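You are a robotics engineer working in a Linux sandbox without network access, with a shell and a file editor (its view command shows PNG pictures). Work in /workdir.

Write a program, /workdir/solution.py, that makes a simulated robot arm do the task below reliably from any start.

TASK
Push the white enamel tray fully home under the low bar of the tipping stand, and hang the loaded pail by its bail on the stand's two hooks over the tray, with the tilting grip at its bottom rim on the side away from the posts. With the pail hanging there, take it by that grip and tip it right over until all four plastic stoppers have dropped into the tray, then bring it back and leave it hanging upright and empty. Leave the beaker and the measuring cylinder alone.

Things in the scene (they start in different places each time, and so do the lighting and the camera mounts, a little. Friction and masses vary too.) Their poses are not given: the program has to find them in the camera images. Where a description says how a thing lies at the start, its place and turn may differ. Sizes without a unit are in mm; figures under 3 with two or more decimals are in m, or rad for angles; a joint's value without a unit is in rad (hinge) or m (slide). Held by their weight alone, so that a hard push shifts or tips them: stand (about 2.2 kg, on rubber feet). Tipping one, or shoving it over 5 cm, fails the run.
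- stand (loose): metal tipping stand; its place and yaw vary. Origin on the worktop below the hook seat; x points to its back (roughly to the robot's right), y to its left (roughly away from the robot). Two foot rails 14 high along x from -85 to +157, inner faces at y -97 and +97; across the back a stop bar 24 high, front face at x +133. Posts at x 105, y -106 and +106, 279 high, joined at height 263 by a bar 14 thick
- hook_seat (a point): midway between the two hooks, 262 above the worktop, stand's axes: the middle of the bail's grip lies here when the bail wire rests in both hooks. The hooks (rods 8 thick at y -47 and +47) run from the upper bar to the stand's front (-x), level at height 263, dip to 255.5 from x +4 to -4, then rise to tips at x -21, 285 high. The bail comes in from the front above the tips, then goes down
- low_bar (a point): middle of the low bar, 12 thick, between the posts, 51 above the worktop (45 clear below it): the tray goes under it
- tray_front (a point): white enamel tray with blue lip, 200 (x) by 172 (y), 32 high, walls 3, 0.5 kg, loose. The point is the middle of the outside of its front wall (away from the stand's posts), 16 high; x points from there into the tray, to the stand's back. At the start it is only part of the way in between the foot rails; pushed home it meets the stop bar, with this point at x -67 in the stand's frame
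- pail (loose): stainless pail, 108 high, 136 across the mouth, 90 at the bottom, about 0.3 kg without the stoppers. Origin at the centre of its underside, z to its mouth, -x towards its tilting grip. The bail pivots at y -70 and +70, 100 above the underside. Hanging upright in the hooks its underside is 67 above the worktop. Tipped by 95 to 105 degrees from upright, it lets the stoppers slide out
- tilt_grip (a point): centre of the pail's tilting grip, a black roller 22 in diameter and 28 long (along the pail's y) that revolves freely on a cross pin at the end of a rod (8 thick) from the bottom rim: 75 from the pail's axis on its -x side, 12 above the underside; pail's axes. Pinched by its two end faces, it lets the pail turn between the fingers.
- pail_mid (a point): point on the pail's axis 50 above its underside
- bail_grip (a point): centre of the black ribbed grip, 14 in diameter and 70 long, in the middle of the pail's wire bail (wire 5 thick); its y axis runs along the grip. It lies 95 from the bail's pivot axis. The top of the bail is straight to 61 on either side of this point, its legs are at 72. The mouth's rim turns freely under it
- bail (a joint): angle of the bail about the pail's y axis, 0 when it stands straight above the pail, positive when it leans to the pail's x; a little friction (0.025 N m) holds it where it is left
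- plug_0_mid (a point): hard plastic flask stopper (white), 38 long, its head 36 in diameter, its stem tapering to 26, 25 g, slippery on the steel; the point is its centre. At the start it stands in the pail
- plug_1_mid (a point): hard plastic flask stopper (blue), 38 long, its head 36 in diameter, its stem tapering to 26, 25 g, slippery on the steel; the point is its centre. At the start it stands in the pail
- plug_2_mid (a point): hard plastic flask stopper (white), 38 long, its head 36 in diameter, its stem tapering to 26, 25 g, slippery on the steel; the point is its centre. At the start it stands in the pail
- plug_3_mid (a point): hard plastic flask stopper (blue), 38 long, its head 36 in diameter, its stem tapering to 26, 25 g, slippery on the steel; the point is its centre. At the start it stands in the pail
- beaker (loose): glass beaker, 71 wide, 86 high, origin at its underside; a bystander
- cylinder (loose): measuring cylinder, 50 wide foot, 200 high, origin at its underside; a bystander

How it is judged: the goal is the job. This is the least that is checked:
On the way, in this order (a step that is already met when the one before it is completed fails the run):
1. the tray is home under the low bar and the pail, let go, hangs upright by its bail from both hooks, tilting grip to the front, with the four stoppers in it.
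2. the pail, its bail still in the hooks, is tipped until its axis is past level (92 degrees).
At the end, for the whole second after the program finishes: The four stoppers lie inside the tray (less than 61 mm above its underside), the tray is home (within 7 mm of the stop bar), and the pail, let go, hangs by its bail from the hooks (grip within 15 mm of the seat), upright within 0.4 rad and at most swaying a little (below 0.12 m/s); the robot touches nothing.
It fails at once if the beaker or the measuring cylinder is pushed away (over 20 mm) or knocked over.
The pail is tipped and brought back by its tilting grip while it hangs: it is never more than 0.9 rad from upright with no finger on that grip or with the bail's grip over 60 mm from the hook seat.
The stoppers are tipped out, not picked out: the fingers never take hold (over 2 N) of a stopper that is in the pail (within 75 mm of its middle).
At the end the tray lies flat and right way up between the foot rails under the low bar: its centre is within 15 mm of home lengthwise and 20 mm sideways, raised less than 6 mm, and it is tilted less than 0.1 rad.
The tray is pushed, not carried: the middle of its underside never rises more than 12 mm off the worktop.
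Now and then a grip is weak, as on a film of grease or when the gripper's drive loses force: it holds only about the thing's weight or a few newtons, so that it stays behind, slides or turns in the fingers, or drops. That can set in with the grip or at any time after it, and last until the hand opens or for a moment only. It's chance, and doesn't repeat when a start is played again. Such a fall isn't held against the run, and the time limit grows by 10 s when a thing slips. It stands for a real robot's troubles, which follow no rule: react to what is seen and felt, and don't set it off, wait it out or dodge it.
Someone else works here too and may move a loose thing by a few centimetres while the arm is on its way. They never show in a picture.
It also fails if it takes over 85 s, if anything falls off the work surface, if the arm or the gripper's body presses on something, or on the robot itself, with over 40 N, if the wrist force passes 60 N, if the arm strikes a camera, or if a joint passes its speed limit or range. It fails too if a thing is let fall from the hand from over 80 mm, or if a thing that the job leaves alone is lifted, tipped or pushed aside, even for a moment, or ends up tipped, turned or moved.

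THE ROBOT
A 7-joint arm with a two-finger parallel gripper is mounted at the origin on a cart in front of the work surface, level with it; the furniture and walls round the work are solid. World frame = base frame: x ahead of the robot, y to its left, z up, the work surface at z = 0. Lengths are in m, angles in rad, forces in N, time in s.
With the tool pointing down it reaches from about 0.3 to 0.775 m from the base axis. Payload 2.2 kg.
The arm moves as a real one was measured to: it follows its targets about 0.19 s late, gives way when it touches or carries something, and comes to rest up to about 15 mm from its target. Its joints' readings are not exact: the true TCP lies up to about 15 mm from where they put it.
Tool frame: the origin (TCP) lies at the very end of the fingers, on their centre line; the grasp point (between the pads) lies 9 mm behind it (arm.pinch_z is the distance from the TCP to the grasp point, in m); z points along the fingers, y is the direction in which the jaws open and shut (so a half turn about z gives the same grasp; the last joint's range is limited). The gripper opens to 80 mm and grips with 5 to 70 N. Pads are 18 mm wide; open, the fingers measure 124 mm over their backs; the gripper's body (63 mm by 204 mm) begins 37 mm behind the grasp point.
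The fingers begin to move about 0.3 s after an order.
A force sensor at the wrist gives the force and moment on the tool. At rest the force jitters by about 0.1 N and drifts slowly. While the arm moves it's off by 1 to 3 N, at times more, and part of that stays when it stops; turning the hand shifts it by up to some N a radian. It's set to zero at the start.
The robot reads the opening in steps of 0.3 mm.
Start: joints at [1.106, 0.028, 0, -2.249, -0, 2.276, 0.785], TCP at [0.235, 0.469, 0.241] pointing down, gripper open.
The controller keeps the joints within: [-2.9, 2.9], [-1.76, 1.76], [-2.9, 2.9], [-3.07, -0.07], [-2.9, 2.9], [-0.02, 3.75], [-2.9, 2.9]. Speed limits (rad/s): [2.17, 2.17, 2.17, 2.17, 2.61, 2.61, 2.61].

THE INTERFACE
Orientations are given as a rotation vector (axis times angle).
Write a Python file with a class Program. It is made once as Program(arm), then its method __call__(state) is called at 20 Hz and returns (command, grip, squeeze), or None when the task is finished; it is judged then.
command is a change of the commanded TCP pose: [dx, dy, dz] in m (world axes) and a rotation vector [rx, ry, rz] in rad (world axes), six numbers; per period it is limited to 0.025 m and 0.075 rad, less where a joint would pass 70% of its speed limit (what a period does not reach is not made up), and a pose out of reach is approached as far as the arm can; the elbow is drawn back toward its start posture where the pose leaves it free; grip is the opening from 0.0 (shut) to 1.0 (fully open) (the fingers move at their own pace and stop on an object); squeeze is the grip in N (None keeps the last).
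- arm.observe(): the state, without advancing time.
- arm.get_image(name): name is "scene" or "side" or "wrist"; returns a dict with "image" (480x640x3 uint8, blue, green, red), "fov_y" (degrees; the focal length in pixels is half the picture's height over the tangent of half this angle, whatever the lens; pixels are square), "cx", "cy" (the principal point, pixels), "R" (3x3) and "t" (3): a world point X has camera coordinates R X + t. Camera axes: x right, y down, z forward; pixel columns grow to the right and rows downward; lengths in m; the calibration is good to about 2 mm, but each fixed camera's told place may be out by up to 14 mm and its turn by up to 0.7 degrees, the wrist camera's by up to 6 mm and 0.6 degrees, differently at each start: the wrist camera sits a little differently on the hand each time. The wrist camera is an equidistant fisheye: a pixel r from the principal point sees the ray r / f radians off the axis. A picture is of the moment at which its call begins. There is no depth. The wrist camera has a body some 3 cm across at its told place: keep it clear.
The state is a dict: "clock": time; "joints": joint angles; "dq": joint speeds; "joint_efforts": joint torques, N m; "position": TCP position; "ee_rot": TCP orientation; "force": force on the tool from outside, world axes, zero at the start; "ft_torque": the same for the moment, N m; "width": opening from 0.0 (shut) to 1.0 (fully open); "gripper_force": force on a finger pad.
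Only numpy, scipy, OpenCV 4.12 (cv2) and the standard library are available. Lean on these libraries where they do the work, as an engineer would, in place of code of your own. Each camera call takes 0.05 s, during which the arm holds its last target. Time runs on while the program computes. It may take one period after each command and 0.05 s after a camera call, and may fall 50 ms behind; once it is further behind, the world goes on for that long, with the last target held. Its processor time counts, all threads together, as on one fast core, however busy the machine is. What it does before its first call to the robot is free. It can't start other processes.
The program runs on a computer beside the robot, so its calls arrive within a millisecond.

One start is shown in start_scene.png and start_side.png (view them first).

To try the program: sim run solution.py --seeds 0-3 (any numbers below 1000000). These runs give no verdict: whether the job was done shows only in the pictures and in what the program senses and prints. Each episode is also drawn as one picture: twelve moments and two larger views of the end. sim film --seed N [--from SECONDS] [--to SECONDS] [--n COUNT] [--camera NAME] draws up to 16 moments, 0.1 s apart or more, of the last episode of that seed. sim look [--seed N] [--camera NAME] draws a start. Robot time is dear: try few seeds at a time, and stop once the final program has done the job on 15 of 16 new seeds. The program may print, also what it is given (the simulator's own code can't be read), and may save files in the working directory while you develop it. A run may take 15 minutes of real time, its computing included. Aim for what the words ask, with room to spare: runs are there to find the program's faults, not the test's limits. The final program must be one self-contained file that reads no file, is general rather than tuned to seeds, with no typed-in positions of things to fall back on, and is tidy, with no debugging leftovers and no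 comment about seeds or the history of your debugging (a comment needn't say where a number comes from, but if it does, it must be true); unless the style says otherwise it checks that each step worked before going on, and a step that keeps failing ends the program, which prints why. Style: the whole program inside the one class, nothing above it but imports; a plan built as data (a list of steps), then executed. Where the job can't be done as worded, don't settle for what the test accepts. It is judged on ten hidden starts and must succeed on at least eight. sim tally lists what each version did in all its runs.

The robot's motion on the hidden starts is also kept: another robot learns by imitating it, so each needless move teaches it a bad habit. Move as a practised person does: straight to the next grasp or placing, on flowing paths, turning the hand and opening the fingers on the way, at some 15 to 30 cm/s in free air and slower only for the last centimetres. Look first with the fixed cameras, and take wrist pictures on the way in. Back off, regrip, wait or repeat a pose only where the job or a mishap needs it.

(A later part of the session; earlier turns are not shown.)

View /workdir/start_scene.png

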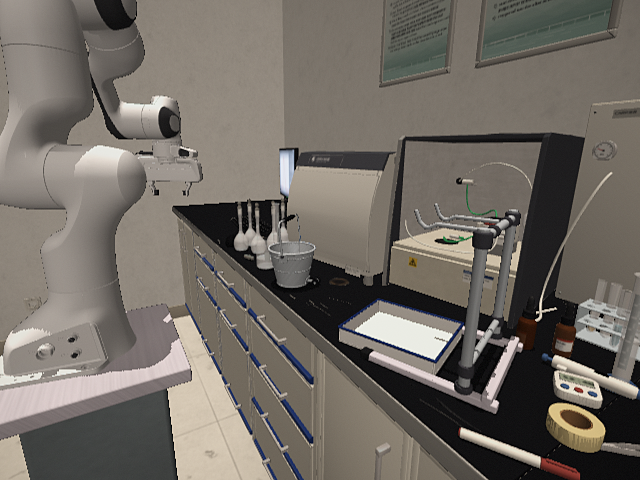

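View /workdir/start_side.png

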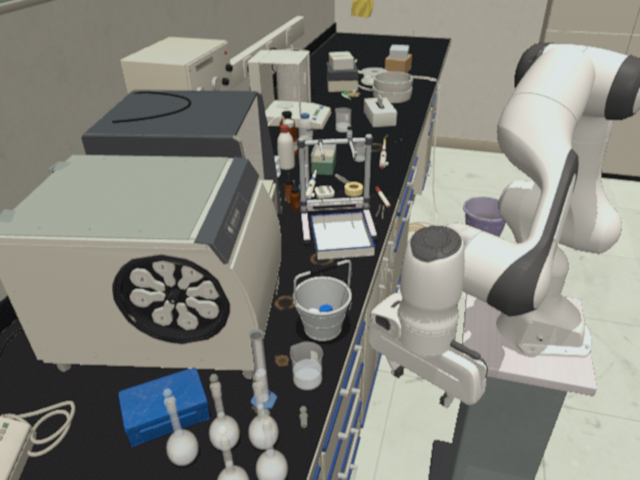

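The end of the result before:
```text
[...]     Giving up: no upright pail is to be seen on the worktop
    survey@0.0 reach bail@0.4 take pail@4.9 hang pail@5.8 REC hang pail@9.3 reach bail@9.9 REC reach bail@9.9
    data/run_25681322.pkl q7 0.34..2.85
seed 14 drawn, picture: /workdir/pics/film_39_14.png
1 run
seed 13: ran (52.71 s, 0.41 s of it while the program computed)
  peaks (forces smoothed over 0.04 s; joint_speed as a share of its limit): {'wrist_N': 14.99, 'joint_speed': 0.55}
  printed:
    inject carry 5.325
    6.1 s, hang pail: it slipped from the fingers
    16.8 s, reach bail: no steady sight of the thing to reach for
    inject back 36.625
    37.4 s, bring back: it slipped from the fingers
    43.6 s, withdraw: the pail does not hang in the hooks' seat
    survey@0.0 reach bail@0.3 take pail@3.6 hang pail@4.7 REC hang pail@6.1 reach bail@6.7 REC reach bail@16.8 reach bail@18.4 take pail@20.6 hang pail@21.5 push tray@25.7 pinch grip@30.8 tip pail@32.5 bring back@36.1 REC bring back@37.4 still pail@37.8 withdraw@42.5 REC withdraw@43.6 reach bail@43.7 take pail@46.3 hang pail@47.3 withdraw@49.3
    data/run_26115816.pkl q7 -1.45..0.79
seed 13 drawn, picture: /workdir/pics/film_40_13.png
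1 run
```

```bash
cd /workdir/dev; python3 an.py f 5816 6 10; python3 an.py l 5816 5.3 12 5; python3 an.py f 5816 42 44; python3 an.py p 5816 6.6 9; cp ../pics/z.png ../pics/z1.png;  python3 an.py p 5816 42.4 44.5
```

View /workdir/pics/film_39_14.png

View /workdir/pics/z1.png

View /workdir/pics/z.png

```text
 6.72  15 REC hang pail pail  S 0.40  584.9 -277.6  170.6 |  -75.2   -0.2   -6.2    0.0  52ms
 6.72  16 REC hang pail pail  S 0.43  589.0 -267.9  190.3 |  -75.2   -0.2   -6.6    0.0 156ms
 6.72  15 REC hang pail pail    0.75  502.3 -101.0  100.7 |   -0.0    0.0    0.0    0.0   8ms
 6.72  16 REC hang pail pail    0.72  505.9  -98.7  100.6 |   -0.0   -0.0   -0.0    0.0   4ms
 6.95  17 reach bail pail    0.26  507.1  -96.0  104.2 |  -75.5    0.4   -0.0   34.4   8ms
 6.95  17 reach bail pail  S 0.65  512.8 -120.3  107.6 |  -75.5   -0.1   -0.0   34.4  32ms
 6.95  17 reach bail pail    0.78  511.6 -119.5  107.9 |  -74.2   -0.1   -0.0   33.3   8ms
 6.95  17 reach bail pail  S 0.78  511.6 -119.6  107.9 |  -74.2   -0.1   -0.0   33.2  20ms
 6.95  17 reach bail pail    0.77  511.2 -118.8  105.8 |  -74.4   -0.1   -1.1   33.5  12ms
 7.25  18 reach bail pail    0.80  511.1 -118.7  105.7 |  -74.4   -0.1   -1.5   33.5   8ms
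 7.25  18 reach bail pail    0.78  510.9 -118.0  106.0 |  -74.2   -0.1   -1.5   34.0  12ms
 7.25  18 reach bail pail  S 0.78  510.9 -118.0  106.0 |  -74.2   -0.2   -1.5   34.0  24ms
 7.25  18 reach bail pail    0.72  511.5 -119.0  106.4 |  -74.3   -0.0   -1.8   33.3   8ms
 7.55  19 reach bail pail    0.77  510.3 -118.2  105.6 |  -74.3    0.0   -1.9   33.3   8ms
 7.55  19 reach bail pail  S 0.76  510.3 -118.2  105.7 |  -74.3    0.1   -1.9   33.3  32ms
 7.55  19 reach bail pail    0.76  510.4 -117.3  105.1 |  -74.2    0.0   -1.9   34.0  12ms
 7.55  19 reach bail pail  S 0.74  510.4 -117.3  105.1 |  -74.2    0.0   -1.9   34.0  20ms
 7.55  19 reach bail pail    0.76  510.3 -118.1  105.3 |  -74.1   -0.2   -1.9   33.4  12ms
 7.85  20 reach bail pail    0.80  509.8 -116.8  104.8 |  -74.1    0.1   -2.1   33.4   8ms
 7.85  20 reach bail pail  S 0.80  509.8 -116.8  104.8 |  -74.1    0.1   -2.1   33.4  36ms
 7.85  20 reach bail pail    0.79  509.9 -115.9  104.3 |  -74.0    0.1   -2.1   33.9   8ms
 7.85  20 reach bail pail  S 0.78  509.9 -115.9  104.3 |  -74.0    0.1   -2.1   33.9  20ms
 7.85  20 reach bail pail    0.82  509.8 -116.7  104.6 |  -73.9   -0.1   -2.2   33.4  16ms
 8.15  21 reach bail pail    0.58  510.0 -115.2  103.8 |  -73.9   -0.3   -2.0   33.4  12ms
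 8.15  21 reach bail pail  S 0.58  509.9 -115.2  103.7 |  -73.9   -0.3   -2.0   33.4  36ms
 8.45  22 reach bail pail    0.58  509.9 -114.3  103.2 |  -73.9   -0.2   -1.9   33.4  12ms
 8.45  22 reach bail pail  S 0.55  510.4 -114.5  103.3 |  -73.9   -0.6   -1.6   33.4  32ms
 8.75  23 reach bail pail    0.54  510.0 -115.6  104.3 |  -73.9    0.1   -2.3   33.4   8ms
 8.75  23 reach bail pail  S 0.51  509.7 -115.4  104.0 |  -73.9    0.1   -2.2   33.4  32ms
 9.05  24 reach bail pail    0.79  509.1 -117.4  104.5 |  -73.9   -0.1   -2.0   33.4   8ms
 9.05  24 reach bail pail  S 0.79  509.1 -117.4  104.5 |  -73.9   -0.1   -2.0   33.4  32ms
 9.05  24 reach bail pail    0.83  509.1 -116.5  104.0 |  -74.2   -0.1   -2.0   34.0  12ms
 9.05  24 reach bail pail    0.82  509.1 -117.3  104.1 |  -74.1   -0.3   -1.8   33.5  12ms
 9.35  25 reach bail pail    0.81  509.1 -117.7  104.5 |  -74.1   -0.3   -1.8   33.5  12ms
 9.35  25 reach bail pail    0.82  509.0 -116.9  103.8 |  -74.4   -0.2   -1.8   33.9   8ms
 9.35  25 reach bail pail    0.79  509.1 -117.7  104.2 |  -74.3   -0.4   -1.7   33.4  12ms
 9.65  26 reach bail pail    0.76  509.4 -115.9  103.6 |  -74.3   -0.3   -1.7   33.4   8ms
 9.65  26 reach bail pail  S 0.76  509.4 -115.9  103.6 |  -74.3   -0.3   -1.7   33.4  24ms
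 9.65  26 reach bail pail    0.86  509.4 -115.2  103.0 |  -74.1   -0.2   -1.7   33.9   8ms
 9.65  26 reach bail pail    0.79  509.4 -115.8  103.4 |  -74.0   -0.3   -1.7   33.6   8ms
 9.95  27 reach bail pail    0.55  509.9 -114.2  103.2 |  -74.0   -0.1   -1.8   33.6   8ms
 9.95  27 reach bail pail  S 0.56  510.0 -114.3  103.2 |  -74.0   -0.1   -1.9   33.6  32ms
 5.53 hang pail  g [-170.7    4.6  295.2] h [-223.9   10.1  290.5] [-0.6  0.2 -1.2] trim [-2.   2.2  8.1] F [ 0.7  0.6 -3.7] w 13.1 40
 5.83 hang pail  g [-121.5    1.6  298.8] h [-167.    -4.9  293.5] [-0.1 -0.4 -1.2] trim [-1.   1.5  7.5] F [-0.1  0.6  0.4] w 17.9 0
 6.12 REC hang pail g [-87.8   3.2 308.5] h [-110.7   -2.6  313.4] [-0.  -0.4 -1. ] trim [0.3 1.  6.1] F [0.1 0.6 0.4] w 2.8 0
 6.38 REC hang pail g [-87.8   3.2 308.5] h [-85.1  -1.7 314. ] [-0.4 -0.5 -0.8] trim [1.9 1.2 3.9] F [0.5 0.5 0.5] w 0.5 0
 6.62 REC hang pail g [-87.8   3.2 308.5] h [-85.8   1.4 308.7] [-0.1 -0.3 -0.3] trim [3.4 3.8 2.7] F [-0.4  0.7 -0.3] w 16.1 0
 7.10 reach bail g [-98.7   1.  302.2] h [-89.4   3.5 307.8] [ 0.1 -3.8 -0. ] trim [3.1 4.3 2.5] F [ 0.2  0.7 -0.2] w 59.1 0
 7.40 reach bail g [-128.3   -5.   281.3] h [-117.7    1.1  296.2] [-0.2 -7.6  0.6] trim [3.1 2.8 2.6] F [0.  0.7 1. ] w 60.1 0
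 7.70 reach bail g [-144.8   -8.3  236.6] h [-142.8   -5.   267.8] [-0.1 -3.   0.7] trim [3.2 1.2 2.8] F [0.2 0.9 0. ] w 60.1 0
 8.00 reach bail g [-152.3   -9.7  197.3] h [-149.5   -6.7  219.6] [-0.1 -0.8  0.7] trim [3.1 0.4 3.1] F [ 0.5  0.6 -0.2] w 60.1 0
 8.30 reach bail g [-155.4  -10.2  185.1] h [-154.1   -7.9  185.5] [-0.1 -0.1  0.7] trim [2.7 0.1 3.9] F [-0.7  0.7 -0.6] w 60.1 0
 8.60 reach bail g [-155.9  -10.4  221.1] h [-155.5   -6.3  187.8] [0.3 0.  0. ] trim [ 1.8 -0.3  5.3] F [-0.3  0.7 -0.7] w 60.1 0
 8.90 reach bail g [-155.2  -10.3  255.9] h [-150.4   -5.9  241.6] [ 0.4  0.2 -1.3] trim [ 0.6 -0.1  5.3] F [0.5 0.1 1.3] w 60.1 0
 9.20 reach bail g [-155.   -10.4  258.5] h [-149.3   -9.5  271.9] [ 0.1 -0.3 -1.7] trim [-0.3  1.4  2.3] F [-0.   0.2  0.4] w 60.1 0
 9.50 reach bail g [-155.   -10.8  215.4] h [-153.5  -12.1  253.3] [-0.3  0.3 -0.4] trim [-0.9  3.2 -1.4] F [0.3 0.4 0.4] w 60.1 0
 9.80 reach bail g [-155.9  -10.5  183.2] h [-158.8  -10.6  194.7] [-0.4  0.2  0.8] trim [-0.7  3.1 -1.1] F [-0.3  0.5  0.1] w 60.1 0
10.10 reach bail g [-156.5  -10.2  181.7] h [-163.2   -9.   170.7] [-0.   0.5  1.2] trim [-0.5  1.2  1.6] F [-0.2  0.6 -0.1] w 60.1 0
10.40 reach bail g [-156.2  -10.2  225.3] h [-159.9   -5.5  187. ] [ 0.6  0.1 -0.1] trim [-0.8 -1.8  4.3] F [ 0.1  0.7 -0.1] w 60.1 0
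10.70 reach bail g [-155.9  -10.2  252.5] h [-152.    -7.3  246.2] [ 0.5 -0.1 -1.1] trim [-1.6 -1.9  4.1] F [-0.1  0.9  2. ] w 60.1 0
11.00 reach bail g [-155.8  -10.2  230.1] h [-150.2  -10.8  262. ] [ 0.2 -0.6 -1.2] trim [-2.3  0.3 -0.5] F [0.  0.7 1. ] w 60.1 0
11.30 reach bail g [-155.7  -10.5  189.3] h [-156.4  -12.2  211.8] [-0.4  0.   0.4] trim [-2.   1.2 -2.4] F [-0.7  1.   0.4] w 60.1 0
11.60 reach bail g [-157.2   -9.7  174.3] h [-160.5  -11.4  172.1] [-0.6  0.4  1.4] trim [-1.5  0.5 -0.2] F [-0.1  0.5 -0.6] w 60.1 0
11.90 reach bail g [-158.    -9.   180.1] h [-162.4   -9.   168.6] [-0.1  0.4  1. ] trim [-0.8 -1.5  2.8] F [0.3 0.8 0.2] w 60.1 0
42.02 107 still pail stand   0.00  575.0 -310.9    8.0 |  -74.6   -0.0   -1.7    0.0   8ms
42.02 107 still pail stand S 0.00  575.0 -310.9    8.0 |  -74.6   -0.0   -1.7    0.0   4ms
42.02 107 still pail tray    1.00  555.3 -246.9    5.3 |  -75.0   -0.1   -1.6    0.0   8ms
42.33 108 still pail stand   0.00  575.0 -311.0    8.0 |  -74.6   -0.0   -1.7    0.0   4ms
42.33 108 still pail stand S 0.00  575.0 -311.0    8.0 |  -74.6   -0.0   -1.7    0.0   4ms
42.33 108 still pail tray    1.00  555.5 -246.8    5.3 |  -75.0   -0.0   -1.6    0.0   8ms
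43.62 110 withdraw   tray    0.89  552.4 -252.6    6.6 |  -75.5   -0.0   -1.7    0.0   8ms
43.62 110 withdraw   stand   0.71  571.6 -317.1    8.9 |  -75.0   -0.1   -1.8    0.0  16ms
43.62 110 withdraw   stand S 0.71  571.7 -317.2    8.7 |  -75.0   -0.1   -1.8    0.0  36ms
43.62 110 withdraw   pail  S 0.35  567.4 -300.1  175.0 |  -75.5    0.0    0.0   -0.0  12ms
43.77 111 reach bail pail    0.42  569.4 -311.5  177.2 |  -74.6    2.5   -3.2    0.0   8ms
43.77 111 reach bail pail  S 0.64  578.9 -315.1  176.7 |  -74.6   -0.6   -0.7    0.0  28ms
43.77 111 reach bail pail    0.22  580.1 -315.1  177.1 |  -74.7   -0.6   -0.7    4.1   8ms
43.77 111 reach bail pail  S 0.34  579.5 -314.8  176.7 |  -79.4   -0.7   -0.7   -6.4  16ms
```

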